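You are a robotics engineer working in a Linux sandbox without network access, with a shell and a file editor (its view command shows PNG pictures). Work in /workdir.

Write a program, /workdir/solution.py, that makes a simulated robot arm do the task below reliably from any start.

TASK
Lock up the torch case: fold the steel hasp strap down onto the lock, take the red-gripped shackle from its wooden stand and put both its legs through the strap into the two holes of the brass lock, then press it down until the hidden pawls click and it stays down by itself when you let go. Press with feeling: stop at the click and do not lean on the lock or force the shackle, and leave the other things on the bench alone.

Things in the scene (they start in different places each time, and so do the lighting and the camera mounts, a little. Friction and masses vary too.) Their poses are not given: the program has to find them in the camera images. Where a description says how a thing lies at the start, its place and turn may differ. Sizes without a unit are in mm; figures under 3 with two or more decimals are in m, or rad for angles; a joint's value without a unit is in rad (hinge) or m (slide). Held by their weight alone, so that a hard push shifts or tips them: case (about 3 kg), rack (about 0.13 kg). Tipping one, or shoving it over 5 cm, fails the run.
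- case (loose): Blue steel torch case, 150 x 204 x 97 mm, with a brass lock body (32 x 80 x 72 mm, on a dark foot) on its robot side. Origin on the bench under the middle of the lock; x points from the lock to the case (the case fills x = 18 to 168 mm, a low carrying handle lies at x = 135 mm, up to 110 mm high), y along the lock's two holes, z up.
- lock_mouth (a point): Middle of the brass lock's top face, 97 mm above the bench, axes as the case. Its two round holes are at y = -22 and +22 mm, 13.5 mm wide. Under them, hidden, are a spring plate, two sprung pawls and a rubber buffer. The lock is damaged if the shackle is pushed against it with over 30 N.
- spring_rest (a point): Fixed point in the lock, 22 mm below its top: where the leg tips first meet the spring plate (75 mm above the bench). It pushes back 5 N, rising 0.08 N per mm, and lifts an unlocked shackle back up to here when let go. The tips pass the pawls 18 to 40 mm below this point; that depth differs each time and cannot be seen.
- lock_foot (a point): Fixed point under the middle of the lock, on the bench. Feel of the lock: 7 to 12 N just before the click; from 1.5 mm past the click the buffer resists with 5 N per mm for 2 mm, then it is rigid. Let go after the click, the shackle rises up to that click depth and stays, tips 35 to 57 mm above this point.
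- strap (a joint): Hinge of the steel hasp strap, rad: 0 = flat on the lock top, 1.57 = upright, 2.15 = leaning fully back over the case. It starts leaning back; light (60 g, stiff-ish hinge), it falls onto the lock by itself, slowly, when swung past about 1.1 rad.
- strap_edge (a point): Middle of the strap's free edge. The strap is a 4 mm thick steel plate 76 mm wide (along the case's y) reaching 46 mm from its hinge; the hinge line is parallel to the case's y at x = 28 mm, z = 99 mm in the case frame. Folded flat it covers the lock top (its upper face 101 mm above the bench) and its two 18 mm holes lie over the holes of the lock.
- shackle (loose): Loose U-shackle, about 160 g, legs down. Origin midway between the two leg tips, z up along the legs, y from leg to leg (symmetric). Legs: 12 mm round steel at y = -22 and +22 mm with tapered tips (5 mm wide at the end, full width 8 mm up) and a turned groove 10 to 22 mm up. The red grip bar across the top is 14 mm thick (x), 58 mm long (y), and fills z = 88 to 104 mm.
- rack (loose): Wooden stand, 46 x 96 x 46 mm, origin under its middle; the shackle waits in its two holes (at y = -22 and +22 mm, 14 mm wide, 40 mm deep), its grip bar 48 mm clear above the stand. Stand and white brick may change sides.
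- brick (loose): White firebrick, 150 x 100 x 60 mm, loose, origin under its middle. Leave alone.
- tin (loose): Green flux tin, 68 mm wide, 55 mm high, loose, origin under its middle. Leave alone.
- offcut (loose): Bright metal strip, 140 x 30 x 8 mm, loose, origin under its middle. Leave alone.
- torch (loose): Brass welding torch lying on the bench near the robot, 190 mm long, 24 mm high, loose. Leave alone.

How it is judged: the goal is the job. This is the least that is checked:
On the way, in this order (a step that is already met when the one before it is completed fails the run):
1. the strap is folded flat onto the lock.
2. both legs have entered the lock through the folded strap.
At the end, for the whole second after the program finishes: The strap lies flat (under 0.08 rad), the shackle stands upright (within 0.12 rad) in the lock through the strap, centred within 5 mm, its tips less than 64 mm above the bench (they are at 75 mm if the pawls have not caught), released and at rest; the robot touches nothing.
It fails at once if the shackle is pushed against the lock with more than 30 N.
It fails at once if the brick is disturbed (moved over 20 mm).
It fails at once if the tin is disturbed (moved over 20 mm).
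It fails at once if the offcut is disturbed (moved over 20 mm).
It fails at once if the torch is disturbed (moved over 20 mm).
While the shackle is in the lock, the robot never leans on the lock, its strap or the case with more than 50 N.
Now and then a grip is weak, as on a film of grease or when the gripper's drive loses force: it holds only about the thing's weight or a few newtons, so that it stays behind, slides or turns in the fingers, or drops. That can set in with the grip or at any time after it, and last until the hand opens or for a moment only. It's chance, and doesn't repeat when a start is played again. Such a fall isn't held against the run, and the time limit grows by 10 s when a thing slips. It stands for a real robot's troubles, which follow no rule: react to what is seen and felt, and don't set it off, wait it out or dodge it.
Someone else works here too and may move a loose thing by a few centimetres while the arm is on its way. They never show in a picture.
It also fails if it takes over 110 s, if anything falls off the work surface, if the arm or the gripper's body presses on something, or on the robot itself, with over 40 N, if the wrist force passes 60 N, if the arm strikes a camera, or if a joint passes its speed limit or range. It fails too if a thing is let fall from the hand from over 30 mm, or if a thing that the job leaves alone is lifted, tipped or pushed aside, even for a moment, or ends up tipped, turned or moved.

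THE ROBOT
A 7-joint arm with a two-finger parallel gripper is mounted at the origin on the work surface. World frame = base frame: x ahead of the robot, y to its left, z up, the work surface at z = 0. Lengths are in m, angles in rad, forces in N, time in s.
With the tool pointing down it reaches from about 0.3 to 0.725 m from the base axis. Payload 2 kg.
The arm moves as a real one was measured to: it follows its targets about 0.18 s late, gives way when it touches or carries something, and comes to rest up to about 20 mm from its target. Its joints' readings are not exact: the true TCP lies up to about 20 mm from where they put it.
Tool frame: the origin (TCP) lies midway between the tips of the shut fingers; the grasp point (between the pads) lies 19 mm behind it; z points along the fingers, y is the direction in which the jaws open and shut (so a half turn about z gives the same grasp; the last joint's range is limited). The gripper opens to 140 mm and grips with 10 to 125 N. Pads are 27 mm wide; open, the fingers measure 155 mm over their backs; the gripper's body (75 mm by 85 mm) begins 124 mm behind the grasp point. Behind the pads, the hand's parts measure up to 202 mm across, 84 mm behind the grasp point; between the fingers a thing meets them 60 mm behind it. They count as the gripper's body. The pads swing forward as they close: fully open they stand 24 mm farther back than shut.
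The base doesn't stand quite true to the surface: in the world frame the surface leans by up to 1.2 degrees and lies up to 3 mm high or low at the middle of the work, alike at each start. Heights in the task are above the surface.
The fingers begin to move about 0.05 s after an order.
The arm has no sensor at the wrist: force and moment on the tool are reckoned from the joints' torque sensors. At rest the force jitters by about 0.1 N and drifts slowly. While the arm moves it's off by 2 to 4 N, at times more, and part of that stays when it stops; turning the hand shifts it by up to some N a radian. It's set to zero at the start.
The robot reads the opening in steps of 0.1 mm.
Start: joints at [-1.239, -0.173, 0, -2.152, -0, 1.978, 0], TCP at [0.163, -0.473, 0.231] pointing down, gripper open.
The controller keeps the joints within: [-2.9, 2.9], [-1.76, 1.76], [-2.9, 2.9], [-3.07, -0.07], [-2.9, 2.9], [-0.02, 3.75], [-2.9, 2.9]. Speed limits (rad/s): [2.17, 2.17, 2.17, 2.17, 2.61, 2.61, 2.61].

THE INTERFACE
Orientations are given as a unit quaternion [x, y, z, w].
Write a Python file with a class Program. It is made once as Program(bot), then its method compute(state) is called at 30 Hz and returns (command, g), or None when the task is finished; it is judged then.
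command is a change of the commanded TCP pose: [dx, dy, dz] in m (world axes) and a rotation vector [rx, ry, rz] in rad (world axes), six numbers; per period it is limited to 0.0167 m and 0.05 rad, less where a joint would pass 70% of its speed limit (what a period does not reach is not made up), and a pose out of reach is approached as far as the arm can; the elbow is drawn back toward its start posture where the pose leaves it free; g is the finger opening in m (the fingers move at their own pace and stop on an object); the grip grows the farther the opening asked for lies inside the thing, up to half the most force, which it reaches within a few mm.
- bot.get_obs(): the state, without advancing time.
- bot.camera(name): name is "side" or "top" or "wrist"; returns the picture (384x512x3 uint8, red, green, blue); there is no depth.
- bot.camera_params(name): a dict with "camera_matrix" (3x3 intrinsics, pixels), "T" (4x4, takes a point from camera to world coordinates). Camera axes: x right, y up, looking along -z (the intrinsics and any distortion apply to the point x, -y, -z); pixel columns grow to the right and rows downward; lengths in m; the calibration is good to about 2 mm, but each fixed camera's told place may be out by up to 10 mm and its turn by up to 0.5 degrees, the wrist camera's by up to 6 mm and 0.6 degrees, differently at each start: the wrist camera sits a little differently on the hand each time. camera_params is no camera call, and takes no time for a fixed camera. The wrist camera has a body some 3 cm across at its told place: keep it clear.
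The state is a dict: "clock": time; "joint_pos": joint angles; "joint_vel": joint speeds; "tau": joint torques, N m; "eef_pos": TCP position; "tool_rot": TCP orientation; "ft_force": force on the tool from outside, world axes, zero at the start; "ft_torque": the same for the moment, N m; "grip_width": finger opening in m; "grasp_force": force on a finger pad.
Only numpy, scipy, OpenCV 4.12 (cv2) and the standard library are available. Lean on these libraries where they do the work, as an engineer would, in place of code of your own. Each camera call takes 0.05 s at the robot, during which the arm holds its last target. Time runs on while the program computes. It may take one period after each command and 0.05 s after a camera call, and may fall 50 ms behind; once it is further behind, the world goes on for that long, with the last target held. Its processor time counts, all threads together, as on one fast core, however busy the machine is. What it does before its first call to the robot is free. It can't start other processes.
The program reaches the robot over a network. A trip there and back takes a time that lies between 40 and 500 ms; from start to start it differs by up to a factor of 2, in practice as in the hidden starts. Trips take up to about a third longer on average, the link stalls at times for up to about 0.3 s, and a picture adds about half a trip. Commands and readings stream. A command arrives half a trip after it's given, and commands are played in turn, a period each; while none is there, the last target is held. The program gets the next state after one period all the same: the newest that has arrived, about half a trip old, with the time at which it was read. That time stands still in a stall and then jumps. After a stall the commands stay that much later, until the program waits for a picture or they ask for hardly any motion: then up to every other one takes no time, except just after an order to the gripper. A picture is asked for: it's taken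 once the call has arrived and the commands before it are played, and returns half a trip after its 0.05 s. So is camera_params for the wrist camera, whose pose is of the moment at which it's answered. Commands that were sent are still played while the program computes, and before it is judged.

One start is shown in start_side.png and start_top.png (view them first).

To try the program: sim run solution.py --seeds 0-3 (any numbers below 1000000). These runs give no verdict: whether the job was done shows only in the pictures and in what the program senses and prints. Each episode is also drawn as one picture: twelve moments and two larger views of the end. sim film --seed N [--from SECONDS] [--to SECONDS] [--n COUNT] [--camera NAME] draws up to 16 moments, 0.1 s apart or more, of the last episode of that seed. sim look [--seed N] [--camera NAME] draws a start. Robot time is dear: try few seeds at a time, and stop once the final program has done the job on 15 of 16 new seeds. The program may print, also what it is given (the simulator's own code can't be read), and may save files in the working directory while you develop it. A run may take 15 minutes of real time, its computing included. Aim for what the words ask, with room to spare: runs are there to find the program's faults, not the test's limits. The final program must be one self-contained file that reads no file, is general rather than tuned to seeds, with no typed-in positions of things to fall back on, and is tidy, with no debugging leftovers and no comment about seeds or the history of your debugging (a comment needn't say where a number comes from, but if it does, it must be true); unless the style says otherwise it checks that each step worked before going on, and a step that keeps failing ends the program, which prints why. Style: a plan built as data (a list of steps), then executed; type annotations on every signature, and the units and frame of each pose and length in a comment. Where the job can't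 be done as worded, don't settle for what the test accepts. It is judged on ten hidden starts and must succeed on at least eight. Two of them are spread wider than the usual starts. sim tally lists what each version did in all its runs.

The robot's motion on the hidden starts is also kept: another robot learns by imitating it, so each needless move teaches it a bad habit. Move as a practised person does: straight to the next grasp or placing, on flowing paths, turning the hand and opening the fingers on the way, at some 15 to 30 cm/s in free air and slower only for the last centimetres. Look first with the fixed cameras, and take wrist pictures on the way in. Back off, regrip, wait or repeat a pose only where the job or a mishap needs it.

View /workdir/start_side.png

View /workdir/start_top.png

```bash
cd /workdir; ls -la; sim --help; sim run --help; sim look --help; sim film --help; python3 -V; nproc
```

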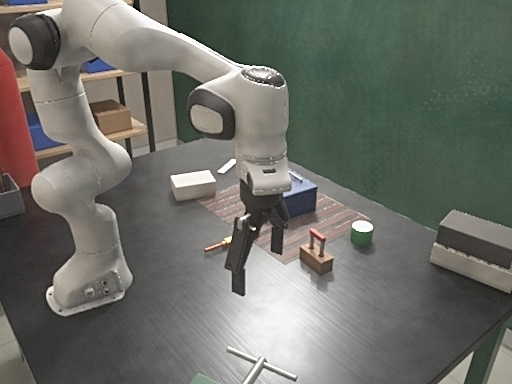

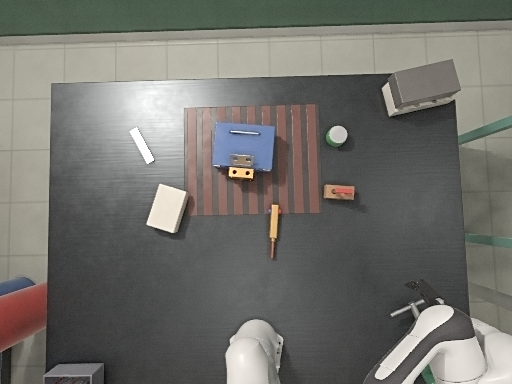

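```text
total 532
drwxr-xr-x  3 agent agent   4096 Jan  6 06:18 .
drwxr-xr-x 23 root  root    4096 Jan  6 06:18 ..
drwxr-xr-x  2 agent agent   4096 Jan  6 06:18 pics
-rw-r--r--  1 agent agent 282017 Jan  1  1970 start_side.png
-rw-r--r--  1 agent agent 248466 Jan  1  1970 start_top.png
usage: sim [-h] {run,look,film,tally} ...

positional arguments:
  {run,look,film,tally}

options:
  -h, --help            show this help message and exit
usage: sim run [-h] [--seeds SEEDS] [--film] program

positional arguments:
  program

options:
  -h, --help     show this help message and exit
  --seeds SEEDS
  --film
usage: sim look [-h] [--seed SEED] [--camera CAMERA]

options:
  -h, --help       show this help message and exit
  --seed SEED
  --camera CAMERA
usage: sim film [-h] [--seed SEED] [--from START] [--to STOP] [--n N]
                [--camera CAMERA]

options:
  -h, --help       show this help message and exit
  --seed SEED
  --from START
  --to STOP
  --n N
  --camera CAMERA
Python 3.13.15
4
```

```bash
cd /workdir; for s in 1 2 3; do sim look --seed $s; done; sim look --seed 1 --camera wrist; ls pics; sim tally
mkdir -p data
cat > cap.py <<'E'
import numpy as np, cv2, pickle, time, os
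class Program:
    def __init__(s,bot):
        s.bot=bot
    def compute(s,st):
        b=s.bot
        d={'st':st}
        for n in ('top','side','wrist'):
            d[n]=b.camera(n); d[n+'_p']=b.camera_params(n); print(n,b.get_obs()['clock'],d[n+'_p'])
        print(st)
        k=len(os.listdir('/workdir/data'))
        pickle.dump(d,open(f'/workdir/data/s{k}_{os.getpid()}.pkl','wb'))
        return None
E
sim run cap.py --seeds 0-0; ls data pics
```

```text
picture: /workdir/pics/look_1.png
picture: /workdir/pics/look_2.png
picture: /workdir/pics/look_3.png
picture: /workdir/pics/look_4.png
look_1.png
look_2.png
look_3.png
look_4.png
no runs yet
seed 0: ran (3.93 s)
  peaks (forces smoothed over 0.04 s; joint_speed as a share of its limit): {'wrist_N': 0.05, 'joint_speed': 0.0}
  printed:
    top 0.5 {'camera_matrix': array([[347.67765632,   0.        , 252.41531347],
           [  0.        , 347.67765632, 186.50679937],
           [  0.        ,   0.        ,   1.        ]]), 'T': array([[-0.01013109,  0.99803379, -0.06185405,  0.45334922],
           [-0.99989   , -0.00944095,  0.0114396 , -0.00786766],
           [ 0.01083315,  0.06196314,  0.99801965,  1.24643751],
           [ 0.        ,  0.        ,  0.        ,  1.        ]])}
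    side 1.2333 {'camera_matrix': array([[457.71211548,   0.        , 254.07465352],
           [  0.        , 457.71211548, 193.92366552],
           [  0.        ,   0.        ,   1.        ]]), 'T': array([[ 0.78768618,  0.30185194, -0.53706228, -0.27001591],
           [-0.61607233,  0.38920994, -0.68481421, -1.02914739],
           [ 0.00231748,  0.8702879 ,  0.49253792,  0.8271472 ],
           [ 0.        ,  0.        ,  0.        ,  1.        ]])}
    wrist 2.4 {'camera_matrix': array([[309.95132973,   0.        , 254.98280574],
           [  0.        , 309.95132973, 190.85216991],
           [  0.        ,   0.        ,   1.        ]]), 'T': array([[ 9.45150347e-01, -3.19256236e-01, -6.90382295e-02,
             1.18538030e-01],
           [ 3.26634473e-01,  9.23236498e-01,  2.02346956e-01,
            -4.12644291e-01],
           [-8.61914341e-04, -2.13798561e-01,  9.76877389e-01,
             4.54000648e-01],
           [ 0.00000000e+00,  0.00000000e+00,  0.00000000e+00,
             1.00000000e+00]])}
    {'clock': 0.0, 'joint_pos': array([-1.23900236e+00, -1.67724818e-01, -1.52483158e-05, -2.15109388e+00,
           -7.54912072e-08,  1.97850834e+00,  3.93608959e-06]), 'joint_vel': array([-0.003337  , -0.001     , -0.00301678,  0.00047039,  0.00157611,
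            0.00610588,  0.00069221]), 'tau': array([  0.33207951, -26.62560496,   0.18661861,  24.22667372,
             0.6647335 ,   2.61932761,  -0.0289407 ]), 'eef_pos': array([ 0.16277897, -0.47248834,  0.22865461]), 'tool_rot': array([ 0.81416029, -0.5806351 , -0.00197799, -0.00141216]), 'ft_force': array([0., 0., 0.]), 'ft_torque': array([-0.00139303, -0.00090106, -0.00209534]), 'grasp_force': 0.0, 'grip_width': 0.139932}
1 run
data:
s0_1060.pkl

pics:
look_1.png
look_2.png
look_3.png
look_4.png
```

View /workdir/pics/look_1.png

View /workdir/pics/look_2.png

View /workdir/pics/look_4.png

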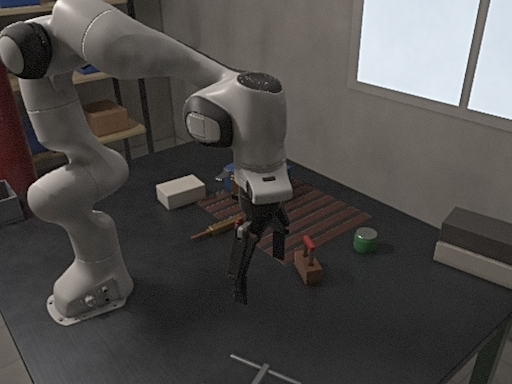

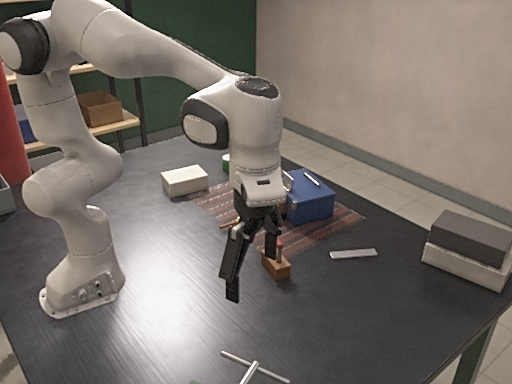

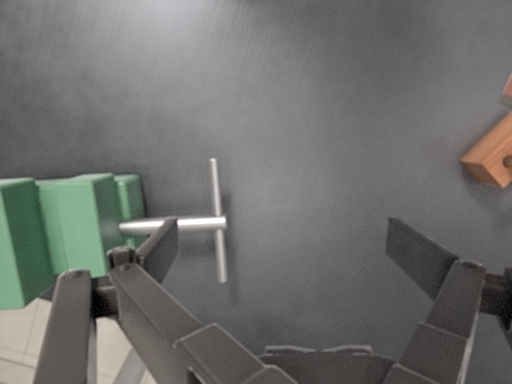

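```bash
cd /workdir; mkdir -p tops; for s in $(seq 0 23); do p=$(sim look --seed $s --camera top | awk '{print $2}'); cp $p tops/t$s.png; done
python3 -c "
import cv2,numpy as np
ims=[cv2.imread(f'tops/t{s}.png') for s in range(24)]
print(ims[0].shape)
for k in range(2):
  m=np.vstack([np.hstack([cv2.resize(ims[k*12+r*3+c][60:290,90:420],None,fx=1.6,fy=1.6,interpolation=cv2.INTER_CUBIC) for c in range(3)]) for r in range(4)])
  cv2.imwrite(f'm{k}.png',m)
"
```

View /workdir/m0.png

View /workdir/m1.png

```text
(384, 512, 3)
```

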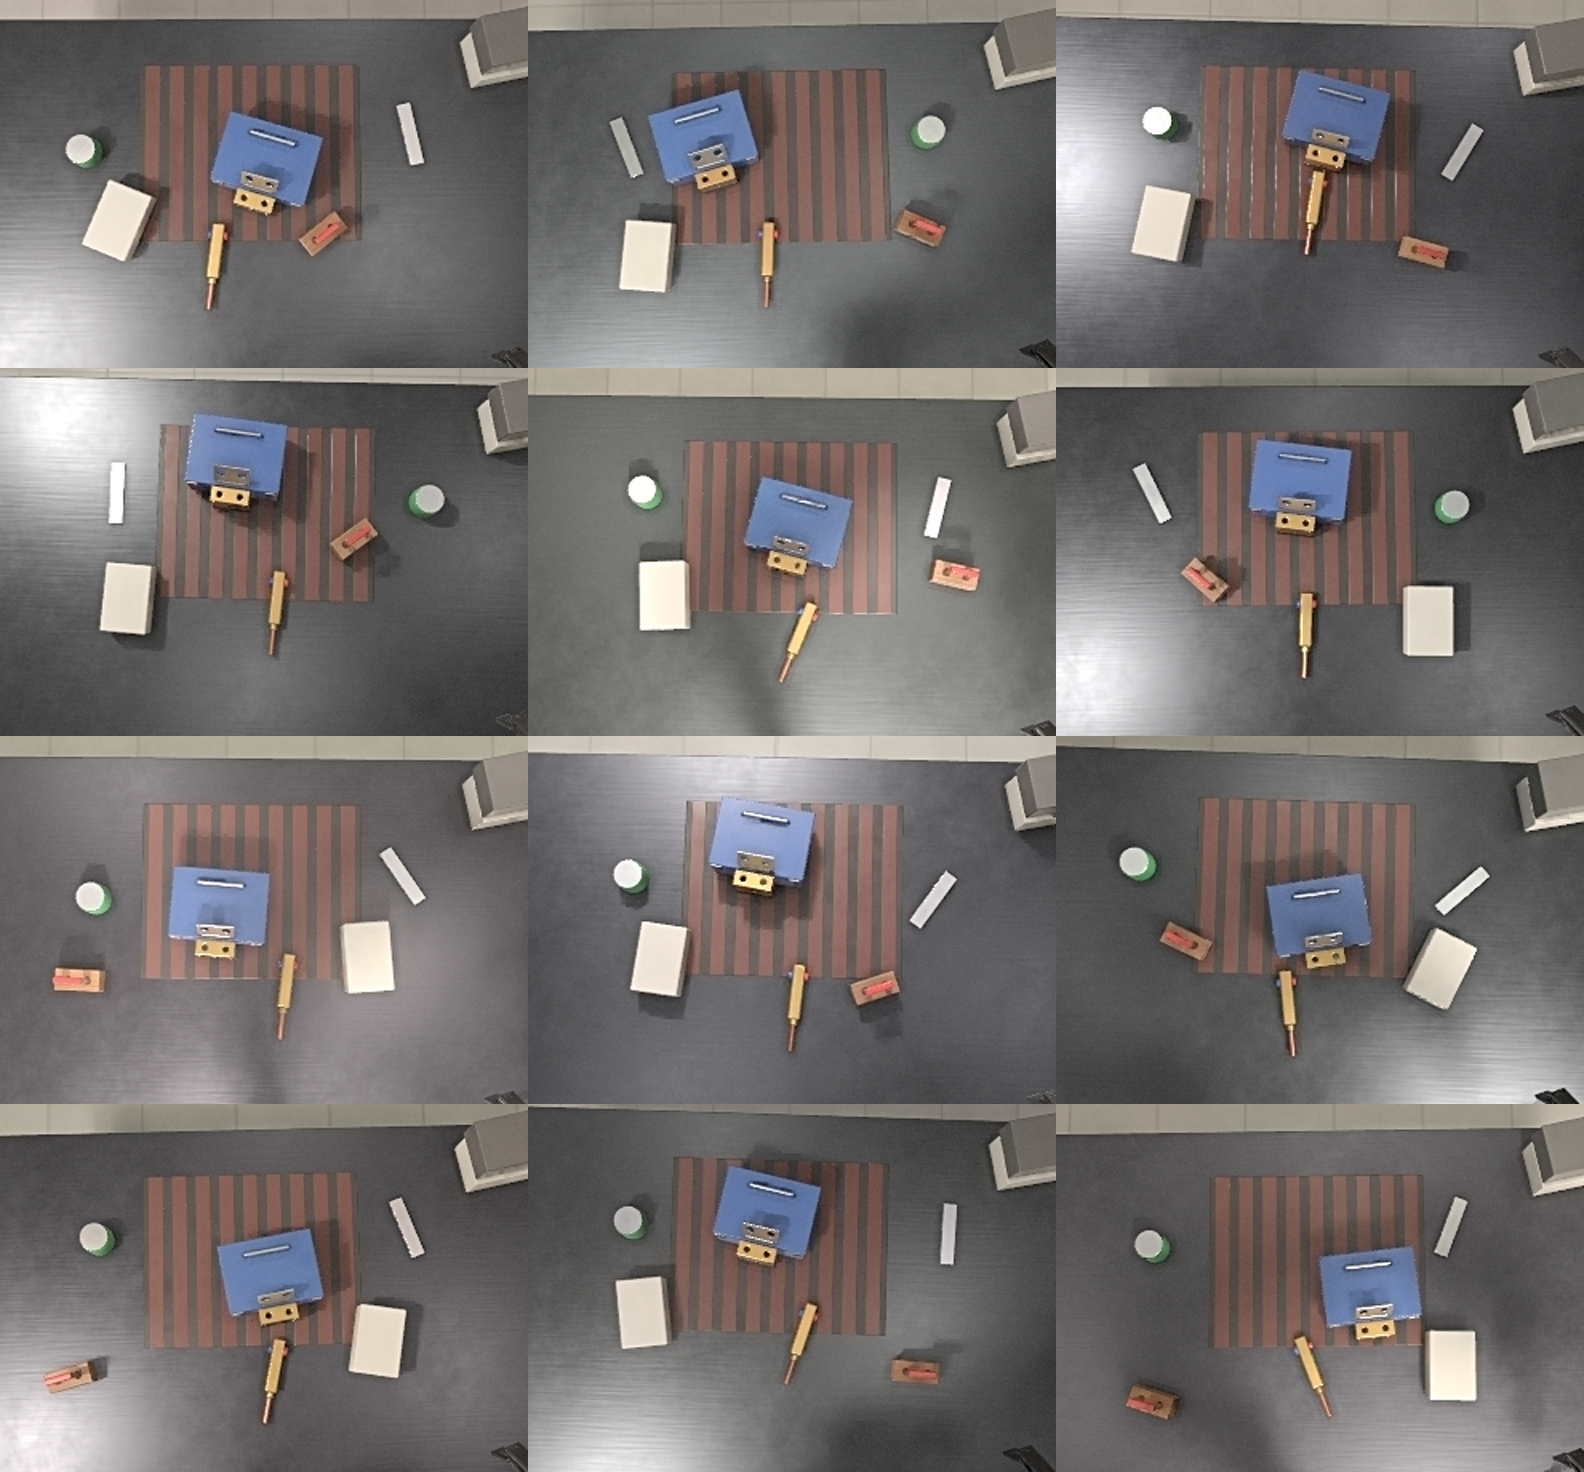

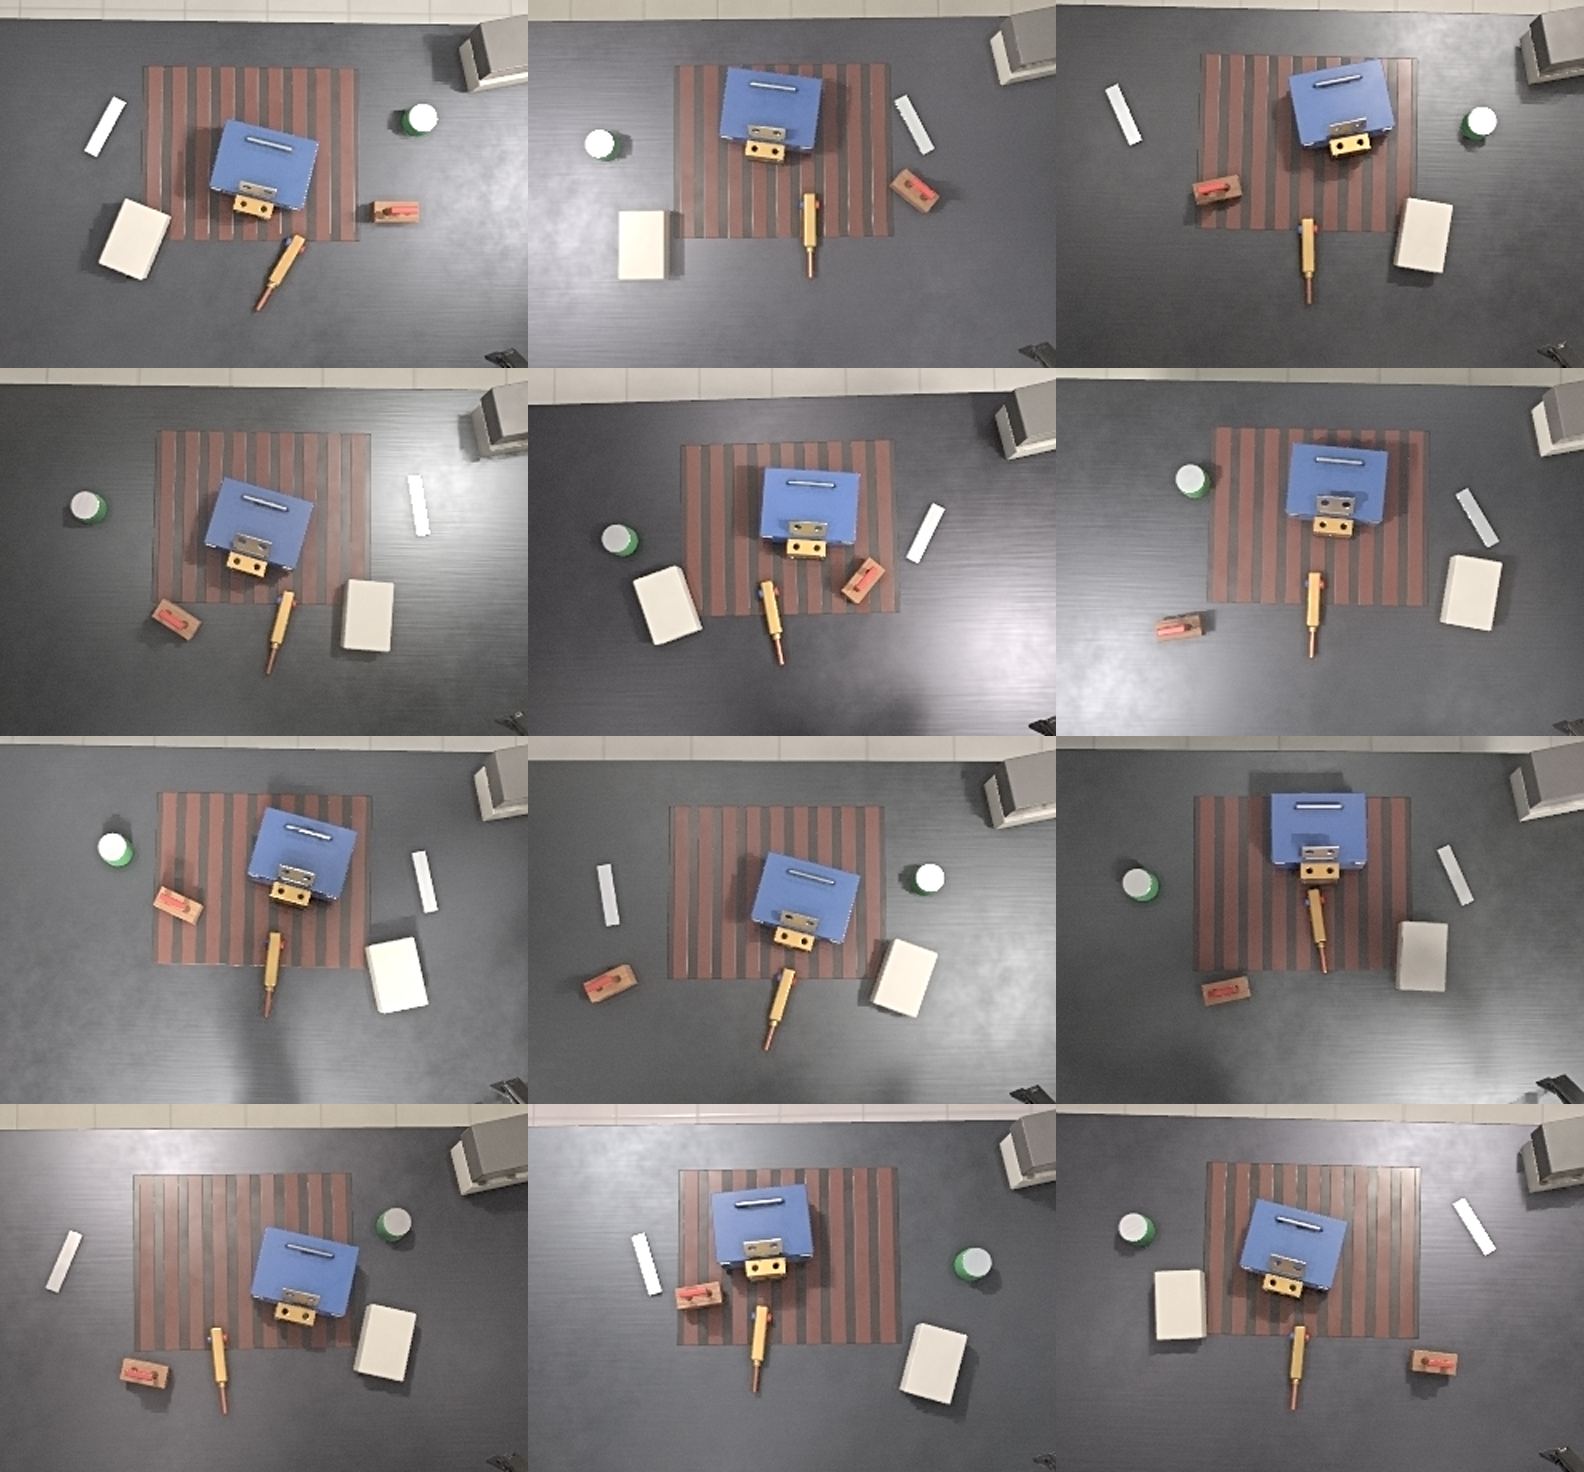

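```bash
cd /workdir; cat > t1.py <<'E'
import cv2,numpy as np
out=[]
for s in range(24):
    im=cv2.imread(f'tops/t{s}.png'); f=cv2.GaussianBlur(im,(0,0),0.8).astype(float)
    b,g,r=f[...,0],f[...,1],f[...,2]
    red=(r-g)/(r+g+b+30)-1.5*np.abs(g-b)/(r+g+b+30)
    red[:70]=0;red[280:]=0;red[:,:80]=0
    y,x=np.unravel_index(cv2.GaussianBlur(red,(0,0),2).argmax(),red.shape)
    print(s,x,y,im[y,x][::-1],red[y,x].round(2))
    c=cv2.resize(im[y-20:y+20,x-24:x+24],None,fx=4,fy=4,interpolation=cv2.INTER_NEAREST)
    m=cv2.resize(np.clip(red[y-20:y+20,x-24:x+24]*1000,0,255).astype(np.uint8),None,fx=4,fy=4,interpolation=cv2.INTER_NEAREST)
    out.append(np.hstack([c,cv2.cvtColor(m,8)]))
cv2.imwrite('m0.png',np.vstack([np.hstack(out[i*4:i*4+4]) for i in range(6)]))
E
python3 t1.py
```

View /workdir/m0.png

```text
0 296 204 [219 115 104] 0.18
1 341 202 [222 121 113] 0.18
2 325 218 [166  83  73] 0.18
3 315 163 [196 101  91] 0.18
4 365 188 [243 139 129] 0.15
5 178 189 [207 116 107] 0.17
6 130 212 [241 134 120] 0.15
7 310 217 [231 115 107] 0.2
8 165 186 [192  97  88] 0.2
9 130 230 [250 170 156] 0.09
10 334 228 [193 112 104] 0.16
11 142 247 [192 104  95] 0.17
12 339 191 [250 153 141] 0.13
13 337 178 [231 121 113] 0.19
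14 184 178 [232 123 114] 0.19
15 195 216 [213 112 103] 0.19
16 302 189 [241 138 126] 0.16
17 165 223 [255 177 170] 0.11
18 197 163 [242 138 124] 0.15
19 133 215 [202 107  99] 0.19
20 195 219 [156  79  72] 0.19
21 174 228 [214 121 111] 0.15
22 191 178 [233 132 124] 0.16
23 331 222 [200 109  98] 0.16
```

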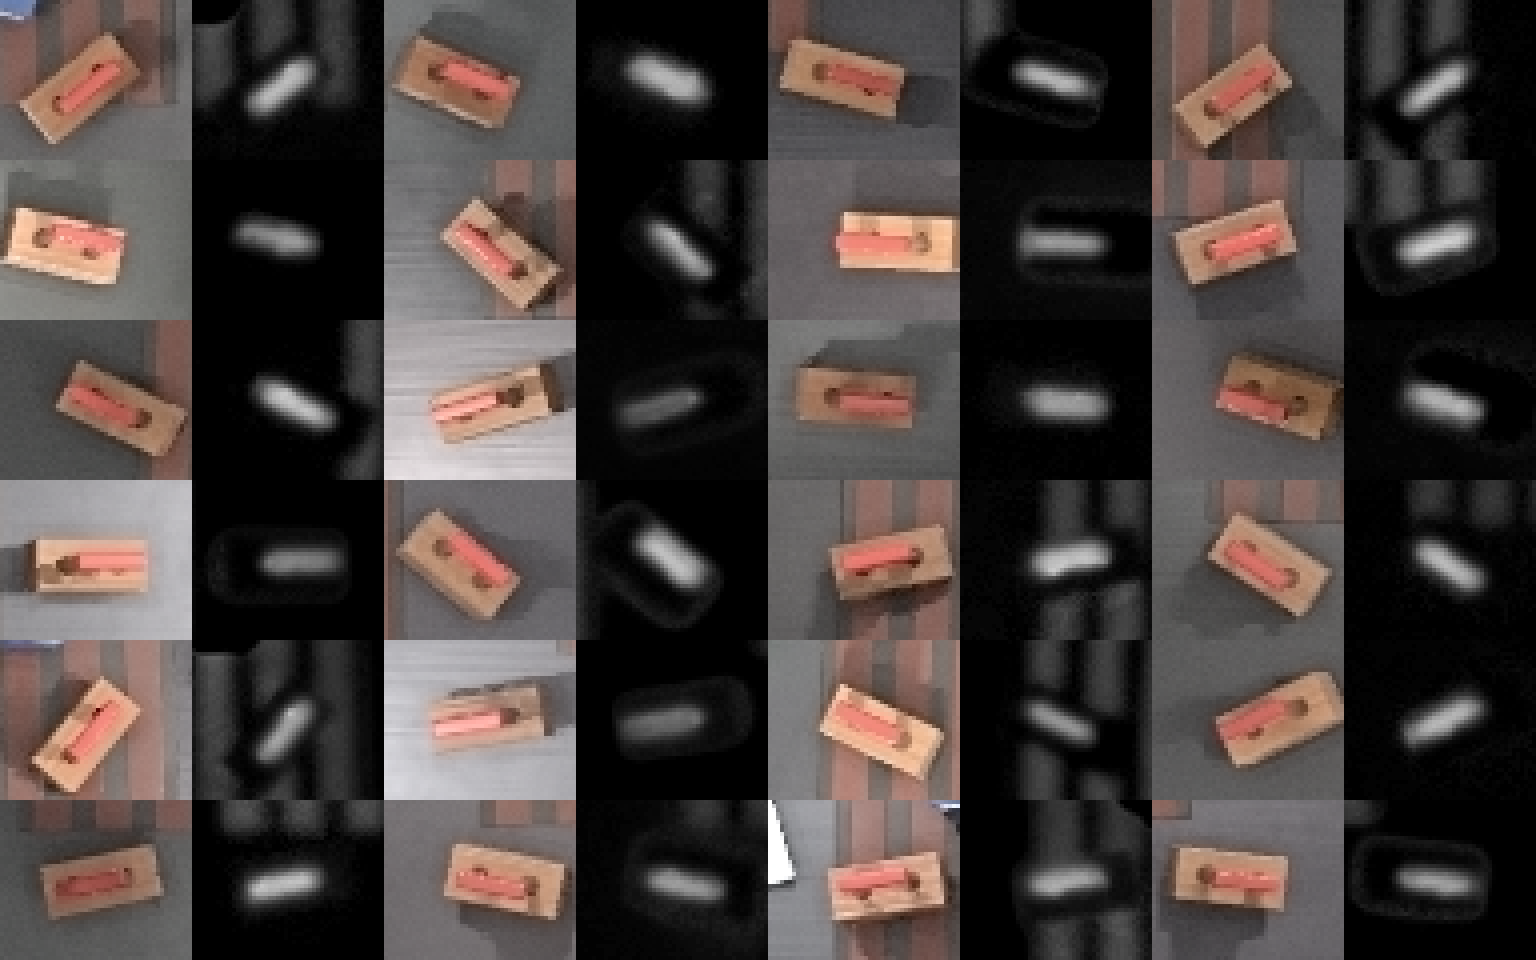

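```bash
cd /workdir; cat > ex.py <<'E'
import numpy as np, cv2, pickle, os
from scipy.spatial.transform import Rotation as R
def back(p,uv,z):
    K,T=p['camera_matrix'],p['T']; uv=np.atleast_2d(uv)
    d=np.c_[(uv[:,0]-K[0,2])/K[0,0],-(uv[:,1]-K[1,2])/K[1,1],-np.ones(len(uv))]@T[:3,:3].T
    return T[:3,3]+d*((z-T[2,3])/d[:,2])[:,None]
def down(y): return R.from_euler('z',y)*R.from_euler('x',np.pi)
def find(im,p):
    f=cv2.GaussianBlur(im,(0,0),0.8).astype(np.float32); r,g,b=f[...,0],f[...,1],f[...,2]; s=r+g+b+30
    red=(r-g-1.5*abs(g-b))/s; red[:70]=0;red[280:]=0;red[:,:80]=0
    y,x=np.unravel_index(cv2.GaussianBlur(red,(0,0),2).argmax(),red.shape)
    n,l=cv2.connectedComponents((red>0.6*red[y,x]).astype(np.uint8)); v,u=np.nonzero(l==l[y,x])
    P=back(p,np.c_[u,v],0.108)[:,:2]; e=np.linalg.eigh(np.cov(P.T))[1][:,0]; e*=np.sign(e[0])
    bar=(P.mean(0),np.arctan2(e[1],e[0]))
    n,l,st,_=cv2.connectedComponentsWithStats(((b-r)/s>0.12).astype(np.uint8)[:280]); k=1+st[1:,4].argmax(); v,u=np.nonzero(l==k)
    P=back(p,np.c_[u,v],0.097)[:,:2].astype(np.float32); c,wh,a=cv2.minAreaRect(P); a=(np.radians(a)+np.pi/4)%(np.pi/2)-np.pi/4
    return bar,(np.array(c)-0.093*np.array([np.cos(a),np.sin(a)]),a)
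class Program:
    def __init__(s,bot):
        s.bot=bot; s.log=[]; s.pics=[]; s.gen=s.run(); s.g=0.14
    def compute(s,st):
        s.st=st
        c=next(s.gen,None)
        if c is None:
            pickle.dump((s.log,s.pics),open(f'/workdir/data/ex.pkl','wb')); return None
        s.log.append((st,s.p.copy(),s.r.as_quat(),s.g))
        return c,s.g
    def pic(s,n,tag):
        t0=s.bot.get_obs()['clock']; im=s.bot.camera(n); o=s.bot.get_obs(); p=s.bot.camera_params(n); o2=s.bot.get_obs()
        s.pics.append((tag,n,im,p,o,o2)); print(tag,t0,o['clock'],o2['clock']); return im,p
    def move(s,p,yaw,T,w=20):
        p0,r0=s.p.copy(),s.r; dv=(down(yaw)*r0.inv()).as_rotvec(); N=int(T*30)
        for i in range(1,N+1):
            u=i/N; u=u**3*(10-15*u+6*u*u); pn=p0+(p-p0)*u; rn=R.from_rotvec(dv*u)*r0
            c=np.r_[pn-s.p,(rn*s.r.inv()).as_rotvec()]; s.p,s.r=pn,rn; yield c
        for i in range(w): yield np.zeros(6)
        print('err',(s.st['eef_pos']-s.p).round(4),(R.from_quat(s.st['tool_rot'])*s.r.inv()).as_rotvec().round(4),s.st['ft_force'].round(1))
    def run(s):
        s.p=s.st['eef_pos'].copy(); s.r=R.from_quat(s.st['tool_rot'])
        bar,case=find(*s.pic('top','top')); print(bar,case); s.pic('wrist','w0')
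        s.g=0.0
        yield from s.move(np.r_[case[0],0.22],case[1],3); s.pic('wrist','lock22')
        ex=np.array([np.cos(case[1]),np.sin(case[1])])
        yield from s.move(np.r_[case[0]+0.08*ex,0.18],case[1],1); s.pic('wrist','behind');s.pic('side','side')
        yield from s.move(np.r_[case[0],0.18],case[1],1); s.pic('wrist','lock18')
        for i in range(1,5):
            yield from s.move(s.p+[0.002,0.002,0],case[1],0.2)
        s.g=0.09
        yield from s.move(np.r_[bar[0],0.22],bar[1],2); s.pic('wrist','bar22')
        yield from s.move(np.r_[bar[0],0.15],bar[1],1); s.pic('wrist','bar15')
        s.g=0.058
        yield from s.move(np.r_[bar[0],0.15],bar[1]+0.6,1); s.pic('wrist','bar15b')
E
sim run ex.py --seeds 0-0; cat > show.py <<'E'
import pickle,cv2,numpy as np,sys
from scipy.spatial.transform import Rotation as R
log,pics=pickle.load(open('data/ex.pkl','rb'))
ims=[]
for tag,n,im,p,o,o2 in pics:
    if n=='wrist':
        H=np.eye(4);H[:3,:3]=R.from_quat(o2['tool_rot']).as_matrix();H[:3,3]=o2['eef_pos']
        X=np.linalg.inv(H)@p['T'];print(tag,X[:3,3].round(4),R.from_matrix(X[:3,:3]).as_rotvec().round(4))
    ims.append(im[...,::-1])
while len(ims)%3: ims.append(ims[0]*0)
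cv2.imwrite('m0.png',np.vstack([np.hstack(ims[i:i+3]) for i in range(0,len(ims),3)]))
for st,p,q,g in log[::5]: print(round(st['clock'],2),(p*1000).round(1),((st['eef_pos']-p)*1000).round(1),st['ft_force'].round(1),round(st['grip_width'],3))
E
python3 show.py
```

View /workdir/m0.png

```text
seed 0: ran (27.81 s)
  peaks (forces smoothed over 0.04 s; joint_speed as a share of its limit): {'wrist_N': 0.9, 'joint_speed': 0.44}
  printed:
    top 0.0 0.5 0.5
    (array([ 0.46147141, -0.15680027]), np.float64(0.639146315566866)) (array([ 0.527603 , -0.0069543]), np.float64(-0.2935545211630908))
    w0 0.5 1.2333 1.6833
    err [-0.007   0.0015 -0.0024] [0.0093 0.003  0.0136] [-5.4 -1.4 -0.5]
    lock22 5.3417 6.1 6.5333
    err [-0.0087  0.0009 -0.0053] [0.0152 0.01   0.0134] [-3.4 -0.3 -0.6]
    behind 8.1833 8.925 9.3667
    side 9.3667 10.1417 10.1417
    err [ 0.0016 -0.0035 -0.0004] [-0.0102  0.0194  0.0221] [-2.9 -0.4 -1. ]
    lock18 11.8167 12.5667 13.0083
    err [-0.0013 -0.0049 -0.0016] [-0.0097  0.0175  0.0205] [-2.7 -0.1 -0.9]
    err [-0.0029 -0.0048 -0.0015] [-0.0091  0.0162  0.0201] [-3.8 -0.1 -1.4]
    err [-0.0044 -0.0043 -0.0014] [-0.0087  0.0148  0.0199] [-3.5 -1.3 -1.1]
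    err [-0.0059 -0.0043 -0.0013] [-0.0084  0.0135  0.0197] [-3.2 -0.2 -1.3]
    err [ 0.0108  0.0003 -0.0037] [ 0.0115 -0.0116 -0.0211] [-3.2 -4.3 -1.4]
    bar22 19.15 19.8917 20.325
    err [-0.0045  0.0008 -0.0006] [ 0.0064  0.0199 -0.0145] [-4.9 -2.9  0.1]
    bar15 21.9667 22.7833 23.2333
    err [-0.0044 -0.     -0.0004] [ 0.0032  0.0198 -0.0484] [-6.2 -4.9 -0.5]
    bar15b 24.9 25.8333 26.275
seed 0 drawn, picture: /workdir/pics/film_2_0.png
1 run
w0 [-0.0721  0.0223 -0.225 ] [ 2.1035 -2.1057 -0.232 ]
lock22 [-0.0721  0.0223 -0.225 ] [ 2.1035 -2.1057 -0.232 ]
behind [-0.0721  0.0223 -0.225 ] [ 2.1035 -2.1057 -0.232 ]
lock18 [-0.0721  0.0223 -0.225 ] [ 2.1035 -2.1057 -0.232 ]
bar22 [-0.0721  0.0223 -0.225 ] [ 2.1035 -2.1057 -0.232 ]
bar15 [-0.0721  0.0223 -0.225 ] [ 2.1035 -2.1057 -0.232 ]
bar15b [-0.0721  0.0223 -0.225 ] [ 2.1035 -2.1057 -0.232 ]
0.0 [ 162.8 -472.5  228.7] [-0. -0.  0.] [0. 0. 0.] 0.14
1.84 [ 163.8 -471.2  228.6] [-1.  -1.2  0. ] [ 0.1 -0.2 -0. ] 0.14
1.99 [ 168.3 -465.5  228.5] [-5.5 -7.   0.1] [ 0.2 -0.1 -0.1] 0.14
2.17 [ 178.2 -452.8  228.3] [-15.4 -19.7   0.4] [ 0.2 -0.3 -0.3] 0.139
2.33 [ 194.4 -432.1  227.9] [-31.6 -40.4   0.7] [-0.  -0.2 -0.4] 0.103
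2.48 [ 217.  -403.3  227.4] [-54.2 -69.2   1.3] [-0.1 -0.1 -0.5] 0.066
2.66 [ 245.5 -367.   226.7] [ -80.8 -104.4    1.5] [-0.4 -0.4 -0.2] 0.02
2.83 [ 278.6 -324.7  225.9] [-104.7 -139.4   -0.4] [-1.6 -1.1 -0.6] 0.0
3.02 [ 314.9 -278.3  225. ] [-122.  -166.1   -1.4] [-1.1 -0.9 -2.1] 0.0
3.17 [ 352.8 -230.   224.1] [-138.6 -190.5   -0.2] [-1.7 -0.6 -0.6] 0.0
3.33 [ 390.3 -182.2  223.3] [-151.5 -208.9    1.3] [-2.7 -0.6 -0.9] 0.0
3.51 [ 425.5 -137.2  222.4] [-149.8 -208.4    2.1] [-2.6  0.9 -0.9] 0.0
3.68 [456.9 -97.1 221.7] [-142.4 -197.9    2.4] [-2.7  0.7 -0.9] 0.0
3.83 [483.1 -63.7 221.1] [-137.4 -188.1    2.7] [-2.2 -0.3 -0.9] 0.0
4.02 [503.2 -38.1 220.6] [-121.2 -154.4    1. ] [-3.3  2.2 -0.8] 0.0
4.18 [516.9 -20.6 220.3] [-107.7 -125.1    1.3] [-4.   0.6 -1.7] 0.0
4.34 [524.5 -10.9 220.1] [-87.6 -95.2   2.6] [-5.5 -0.3 -2.7] 0.0
4.52 [527.3  -7.3 220. ] [-62.1 -60.1   2.3] [-4.1 -0.9  0.3] 0.0
4.66 [527.6  -7.  220. ] [-43.9 -37.4   1.2] [-4.9 -0.5 -1.4] 0.0
4.85 [527.6  -7.  220. ] [-24.9 -15.7  -0.5] [-4.  -1.2 -1.2] 0.0
5.02 [527.6  -7.  220. ] [-14.1  -3.7  -1.8] [-5.1 -0.2 -2. ] 0.0
5.18 [527.6  -7.  220. ] [-8.7  1.4 -2.4] [-5.7 -1.8 -0.2] 0.0
5.34 [527.6  -7.  220. ] [-7.   1.5 -2.4] [-5.4 -1.4 -0.5] 0.0
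6.67 [532.   -8.3 217.7] [-11.2   2.7   0.4] [-4.7 -1.3 -0.9] 0.0
6.86 [547.6 -13.  209.5] [-26.8   7.4   8.6] [-4.8 -1.3 -0.9] 0.0
7.03 [570.7 -20.  197.5] [-49.9  14.4  20.6] [-4.7 -1.2 -0.9] 0.0
7.21 [591.7 -26.3 186.5] [-70.8  20.5  31.6] [-4.7 -0.8 -1. ] 0.0
7.38 [602.7 -29.7 180.8] [-79.6  22.1  36.3] [-4.9 -1.  -0.7] 0.0
7.51 [604.2 -30.1 180. ] [-73.2  19.2  33.8] [-3.8  0.4 -0.4] 0.0
7.68 [604.2 -30.1 180. ] [-53.3  12.2  23.8] [-4.2  0.6 -0.5] 0.0
7.87 [604.2 -30.1 180. ] [-29.6   4.7   8.9] [-2.9 -0.3  0.1] 0.0
8.03 [604.2 -30.1 180. ] [-15.3   1.2  -1.5] [-3.8 -0.4 -0.6] 0.0
8.18 [604.2 -30.1 180. ] [-8.7  0.9 -5.3] [-3.4 -0.3 -0.6] 0.0
10.31 [599.7 -28.8 180. ] [-1.1 -0.8 -3.5] [-4.8 -0.9  0.4] 0.0
10.48 [584.1 -24.  180. ] [14.5 -5.5 -3.5] [-4.7 -0.8  0.4] 0.0
10.65 [561.1 -17.1 180. ] [ 37.5 -12.5  -3.5] [-4.8 -0.8  0.4] 0.0
10.82 [540.1 -10.7 180. ] [ 58.5 -19.   -3.6] [-4.9 -0.8  0.7] 0.0
10.98 [529.1  -7.4 180. ] [ 69.6 -21.9  -3.7] [-4.6 -0.9  0.2] 0.0
11.12 [527.6  -7.  180. ] [ 67.8 -20.4  -4.6] [-3.9 -1.7 -0.6] 0.0
11.32 [527.6  -7.  180. ] [ 46.9 -14.2  -6. ] [-4.8 -1.7 -2.6] 0.0
11.46 [527.6  -7.  180. ] [29.2 -8.4 -4.6] [-3.1 -0.9 -1.8] 0.0
11.65 [527.6  -7.  180. ] [ 8.8 -3.6 -1.5] [-4.4 -0.1  0. ] 0.0
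11.82 [527.7  -6.9 180. ] [ 1.5 -3.6 -0.4] [-2.9 -0.4 -1. ] 0.0
13.18 [529.6  -5.  180. ] [-1.7 -6.5 -1.7] [-2.2 -0.3 -1.2] 0.0
13.34 [529.6  -5.  180. ] [-1.7 -6.5 -1.7] [-2.3 -0.3 -1.2] 0.0
13.51 [529.6  -5.  180. ] [-1.7 -6.5 -1.7] [-2.3 -0.3 -1.2] 0.0
13.66 [529.6  -5.  180. ] [-1.7 -6.5 -1.7] [-2.3 -0.6 -1.3] 0.0
13.83 [529.6  -5.  180. ] [-1.4 -5.2 -1.6] [-2.4 -0.6 -1.2] 0.0
14.03 [531.5  -3.  180. ] [-3.2 -6.1 -1.6] [-3.2  0.1 -0.8] 0.0
14.18 [531.6  -3.  180. ] [-3.3 -6.3 -1.6] [-3.3 -0.  -0.6] 0.0
14.35 [531.6  -3.  180. ] [-3.3 -6.4 -1.6] [-3.5  0.  -0.7] 0.0
14.53 [531.6  -3.  180. ] [-3.2 -6.3 -1.6] [-3.6 -0.2 -0.6] 0.0
14.66 [531.6  -3.  180. ] [-2.9 -5.3 -1.5] [-3.4 -0.4 -1.4] 0.0
14.83 [533.2  -1.4 180. ] [-4.4 -5.6 -1.5] [-3.6 -0.4 -1.3] 0.0
15.01 [533.6  -1.  180. ] [-4.8 -6.  -1.5] [-3.6 -0.4 -1.3] 0.0
15.18 [533.6  -1.  180. ] [-4.8 -6.2 -1.5] [-3.9 -0.6 -1. ] 0.0
15.34 [533.6  -1.  180. ] [-4.8 -6.2 -1.5] [-3.9 -0.7 -1.1] 0.0
15.53 [533.6  -1.  180. ] [-4.5 -5.2 -1.4] [-4.3 -1.2 -1.4] 0.0
15.68 [534.6   0.  180. ] [-5.3 -5.  -1.4] [-3.2 -1.  -1.5] 0.0
15.83 [535.6   1.  180. ] [-6.3 -5.8 -1.4] [-3.2 -0.9 -1.3] 0.0
16.02 [535.6   1.  180. ] [-6.3 -6.1 -1.4] [-3.3 -0.4 -1.3] 0.0
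16.15 [535.6   1.  180. ] [-6.3 -6.1 -1.4] [-3.3 -0.4 -1.4] 0.0
16.34 [535.6   1.  180. ] [-6.1 -5.5 -1.3] [-3.9 -0.7 -0.8] 0.0
16.51 [535.6   1.  180. ] [-5.9 -4.  -1.3] [-3.2 -0.2 -1.5] 0.0
16.69 [534.6  -1.  180.5] [-4.9 -1.6 -1.8] [-3.4 -0.2 -1.6] 0.0
16.86 [531.3  -8.1 182.3] [-1.6  5.2 -3.6] [-3.2 -0.2 -1.7] 0.0
17.0 [525.1 -21.3 185.7] [ 4.6 18.4 -6.9] [-3.1 -0.5 -1.7] 0.0
17.16 [516.2 -40.2 190.5] [ 13.5  37.3 -11.7] [-3.2 -0.3 -1.6] 0.033
17.33 [505.4 -63.2 196.3] [ 24.3  59.7 -17.5] [-3.2 -0.4 -1.7] 0.077
17.51 [493.9 -87.7 202.5] [ 35.8  80.3 -23.7] [-4.1 -2.5 -2.5] 0.09
17.67 [ 482.9 -111.2  208.4] [ 46.9  93.8 -28.6] [-5.9 -0.9 -2.6] 0.09
17.85 [ 473.6 -131.1  213.5] [ 53.7  94.6 -29.2] [-4.4  1.5 -1.7] 0.09
18.02 [ 466.8 -145.5  217.1] [ 53.7  85.7 -27.1] [-2.8 -0.9 -0.1] 0.09
18.17 [ 462.9 -153.8  219.2] [ 47.9  71.3 -23.3] [-4.  -1.4 -2.5] 0.09
18.34 [ 461.6 -156.6  220. ] [ 36.6  49.4 -16.8] [-4.8 -4.4 -1.8] 0.09
18.52 [ 461.5 -156.8  220. ] [ 25.6  28.4 -10.8] [-4.8 -3.4  0.3] 0.09
18.65 [ 461.5 -156.8  220. ] [19.  15.8 -7.4] [-5.9 -2.2 -1.2] 0.09
18.83 [ 461.5 -156.8  220. ] [13.4  5.1 -4.5] [-5.5 -2.9 -1.5] 0.09
19.01 [ 461.5 -156.8  220. ] [11.3  1.2 -3.6] [-4.2 -4.6 -1.6] 0.09
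20.36 [ 461.5 -156.8  219.8] [10.  -1.2 -3.5] [-3.6 -3.2 -1. ] 0.09
20.52 [ 461.5 -156.8  213.9] [10.  -1.2  2.3] [-3.5 -3.2 -1. ] 0.09
20.69 [ 461.5 -156.8  197.8] [10.  -1.2 18.5] [-3.5 -3.3 -0.9] 0.09
20.86 [ 461.5 -156.8  176.4] [10.  -1.2 39.9] [-3.4 -3.3 -1. ] 0.09
21.02 [ 461.5 -156.8  158.5] [ 9.8 -1.2 57.5] [-3.5 -3.1 -0.6] 0.09
21.19 [ 461.5 -156.8  150.6] [ 6.2 -0.3 61.6] [-4.  -3.4  1. ] 0.09
21.35 [ 461.5 -156.8  150. ] [-0.1  1.3 51.8] [-5.5 -3.1  2. ] 0.09
21.53 [ 461.5 -156.8  150. ] [-2.5  1.5 31.5] [-5.5 -2.7 -1.4] 0.09
21.69 [ 461.5 -156.8  150. ] [-3.6  1.3 12.6] [-5.4 -3.1 -1.7] 0.09
21.86 [ 461.5 -156.8  150. ] [-4.4  1.   1.1] [-4.5 -3.  -0.7] 0.09
23.24 [ 461.5 -156.8  150. ] [-4.4  0.  -0.4] [-4.8 -2.7  0.1] 0.09
23.44 [ 461.5 -156.8  150. ] [-4.4  0.  -0.4] [-4.8 -2.6  0.1] 0.09
23.59 [ 461.5 -156.8  150. ] [-4.4  0.  -0.4] [-4.7 -2.7  0.1] 0.09
23.77 [ 461.5 -156.8  150. ] [-4.4  0.  -0.4] [-4.7 -2.8 -0.2] 0.08
23.93 [ 461.5 -156.8  150. ] [-4.4  0.  -0.4] [-4.7 -2.7 -0.3] 0.058
24.06 [ 461.5 -156.8  150. ] [-4.4  0.  -0.4] [-4.3 -3.5 -2. ] 0.058
24.06 [ 461.5 -156.8  150. ] [-4.4  0.  -0.4] [-4.3 -3.5 -2. ] 0.058
24.43 [ 461.5 -156.8  150. ] [-4.4 -0.  -0.4] [-5.  -5.9  1. ] 0.058
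24.59 [ 461.5 -156.8  150. ] [-4.4 -0.  -0.4] [-5.5 -3.5  0.3] 0.058
24.77 [ 461.5 -156.8  150. ] [-4.4 -0.  -0.4] [-6.8 -3.9 -0.4] 0.058
```

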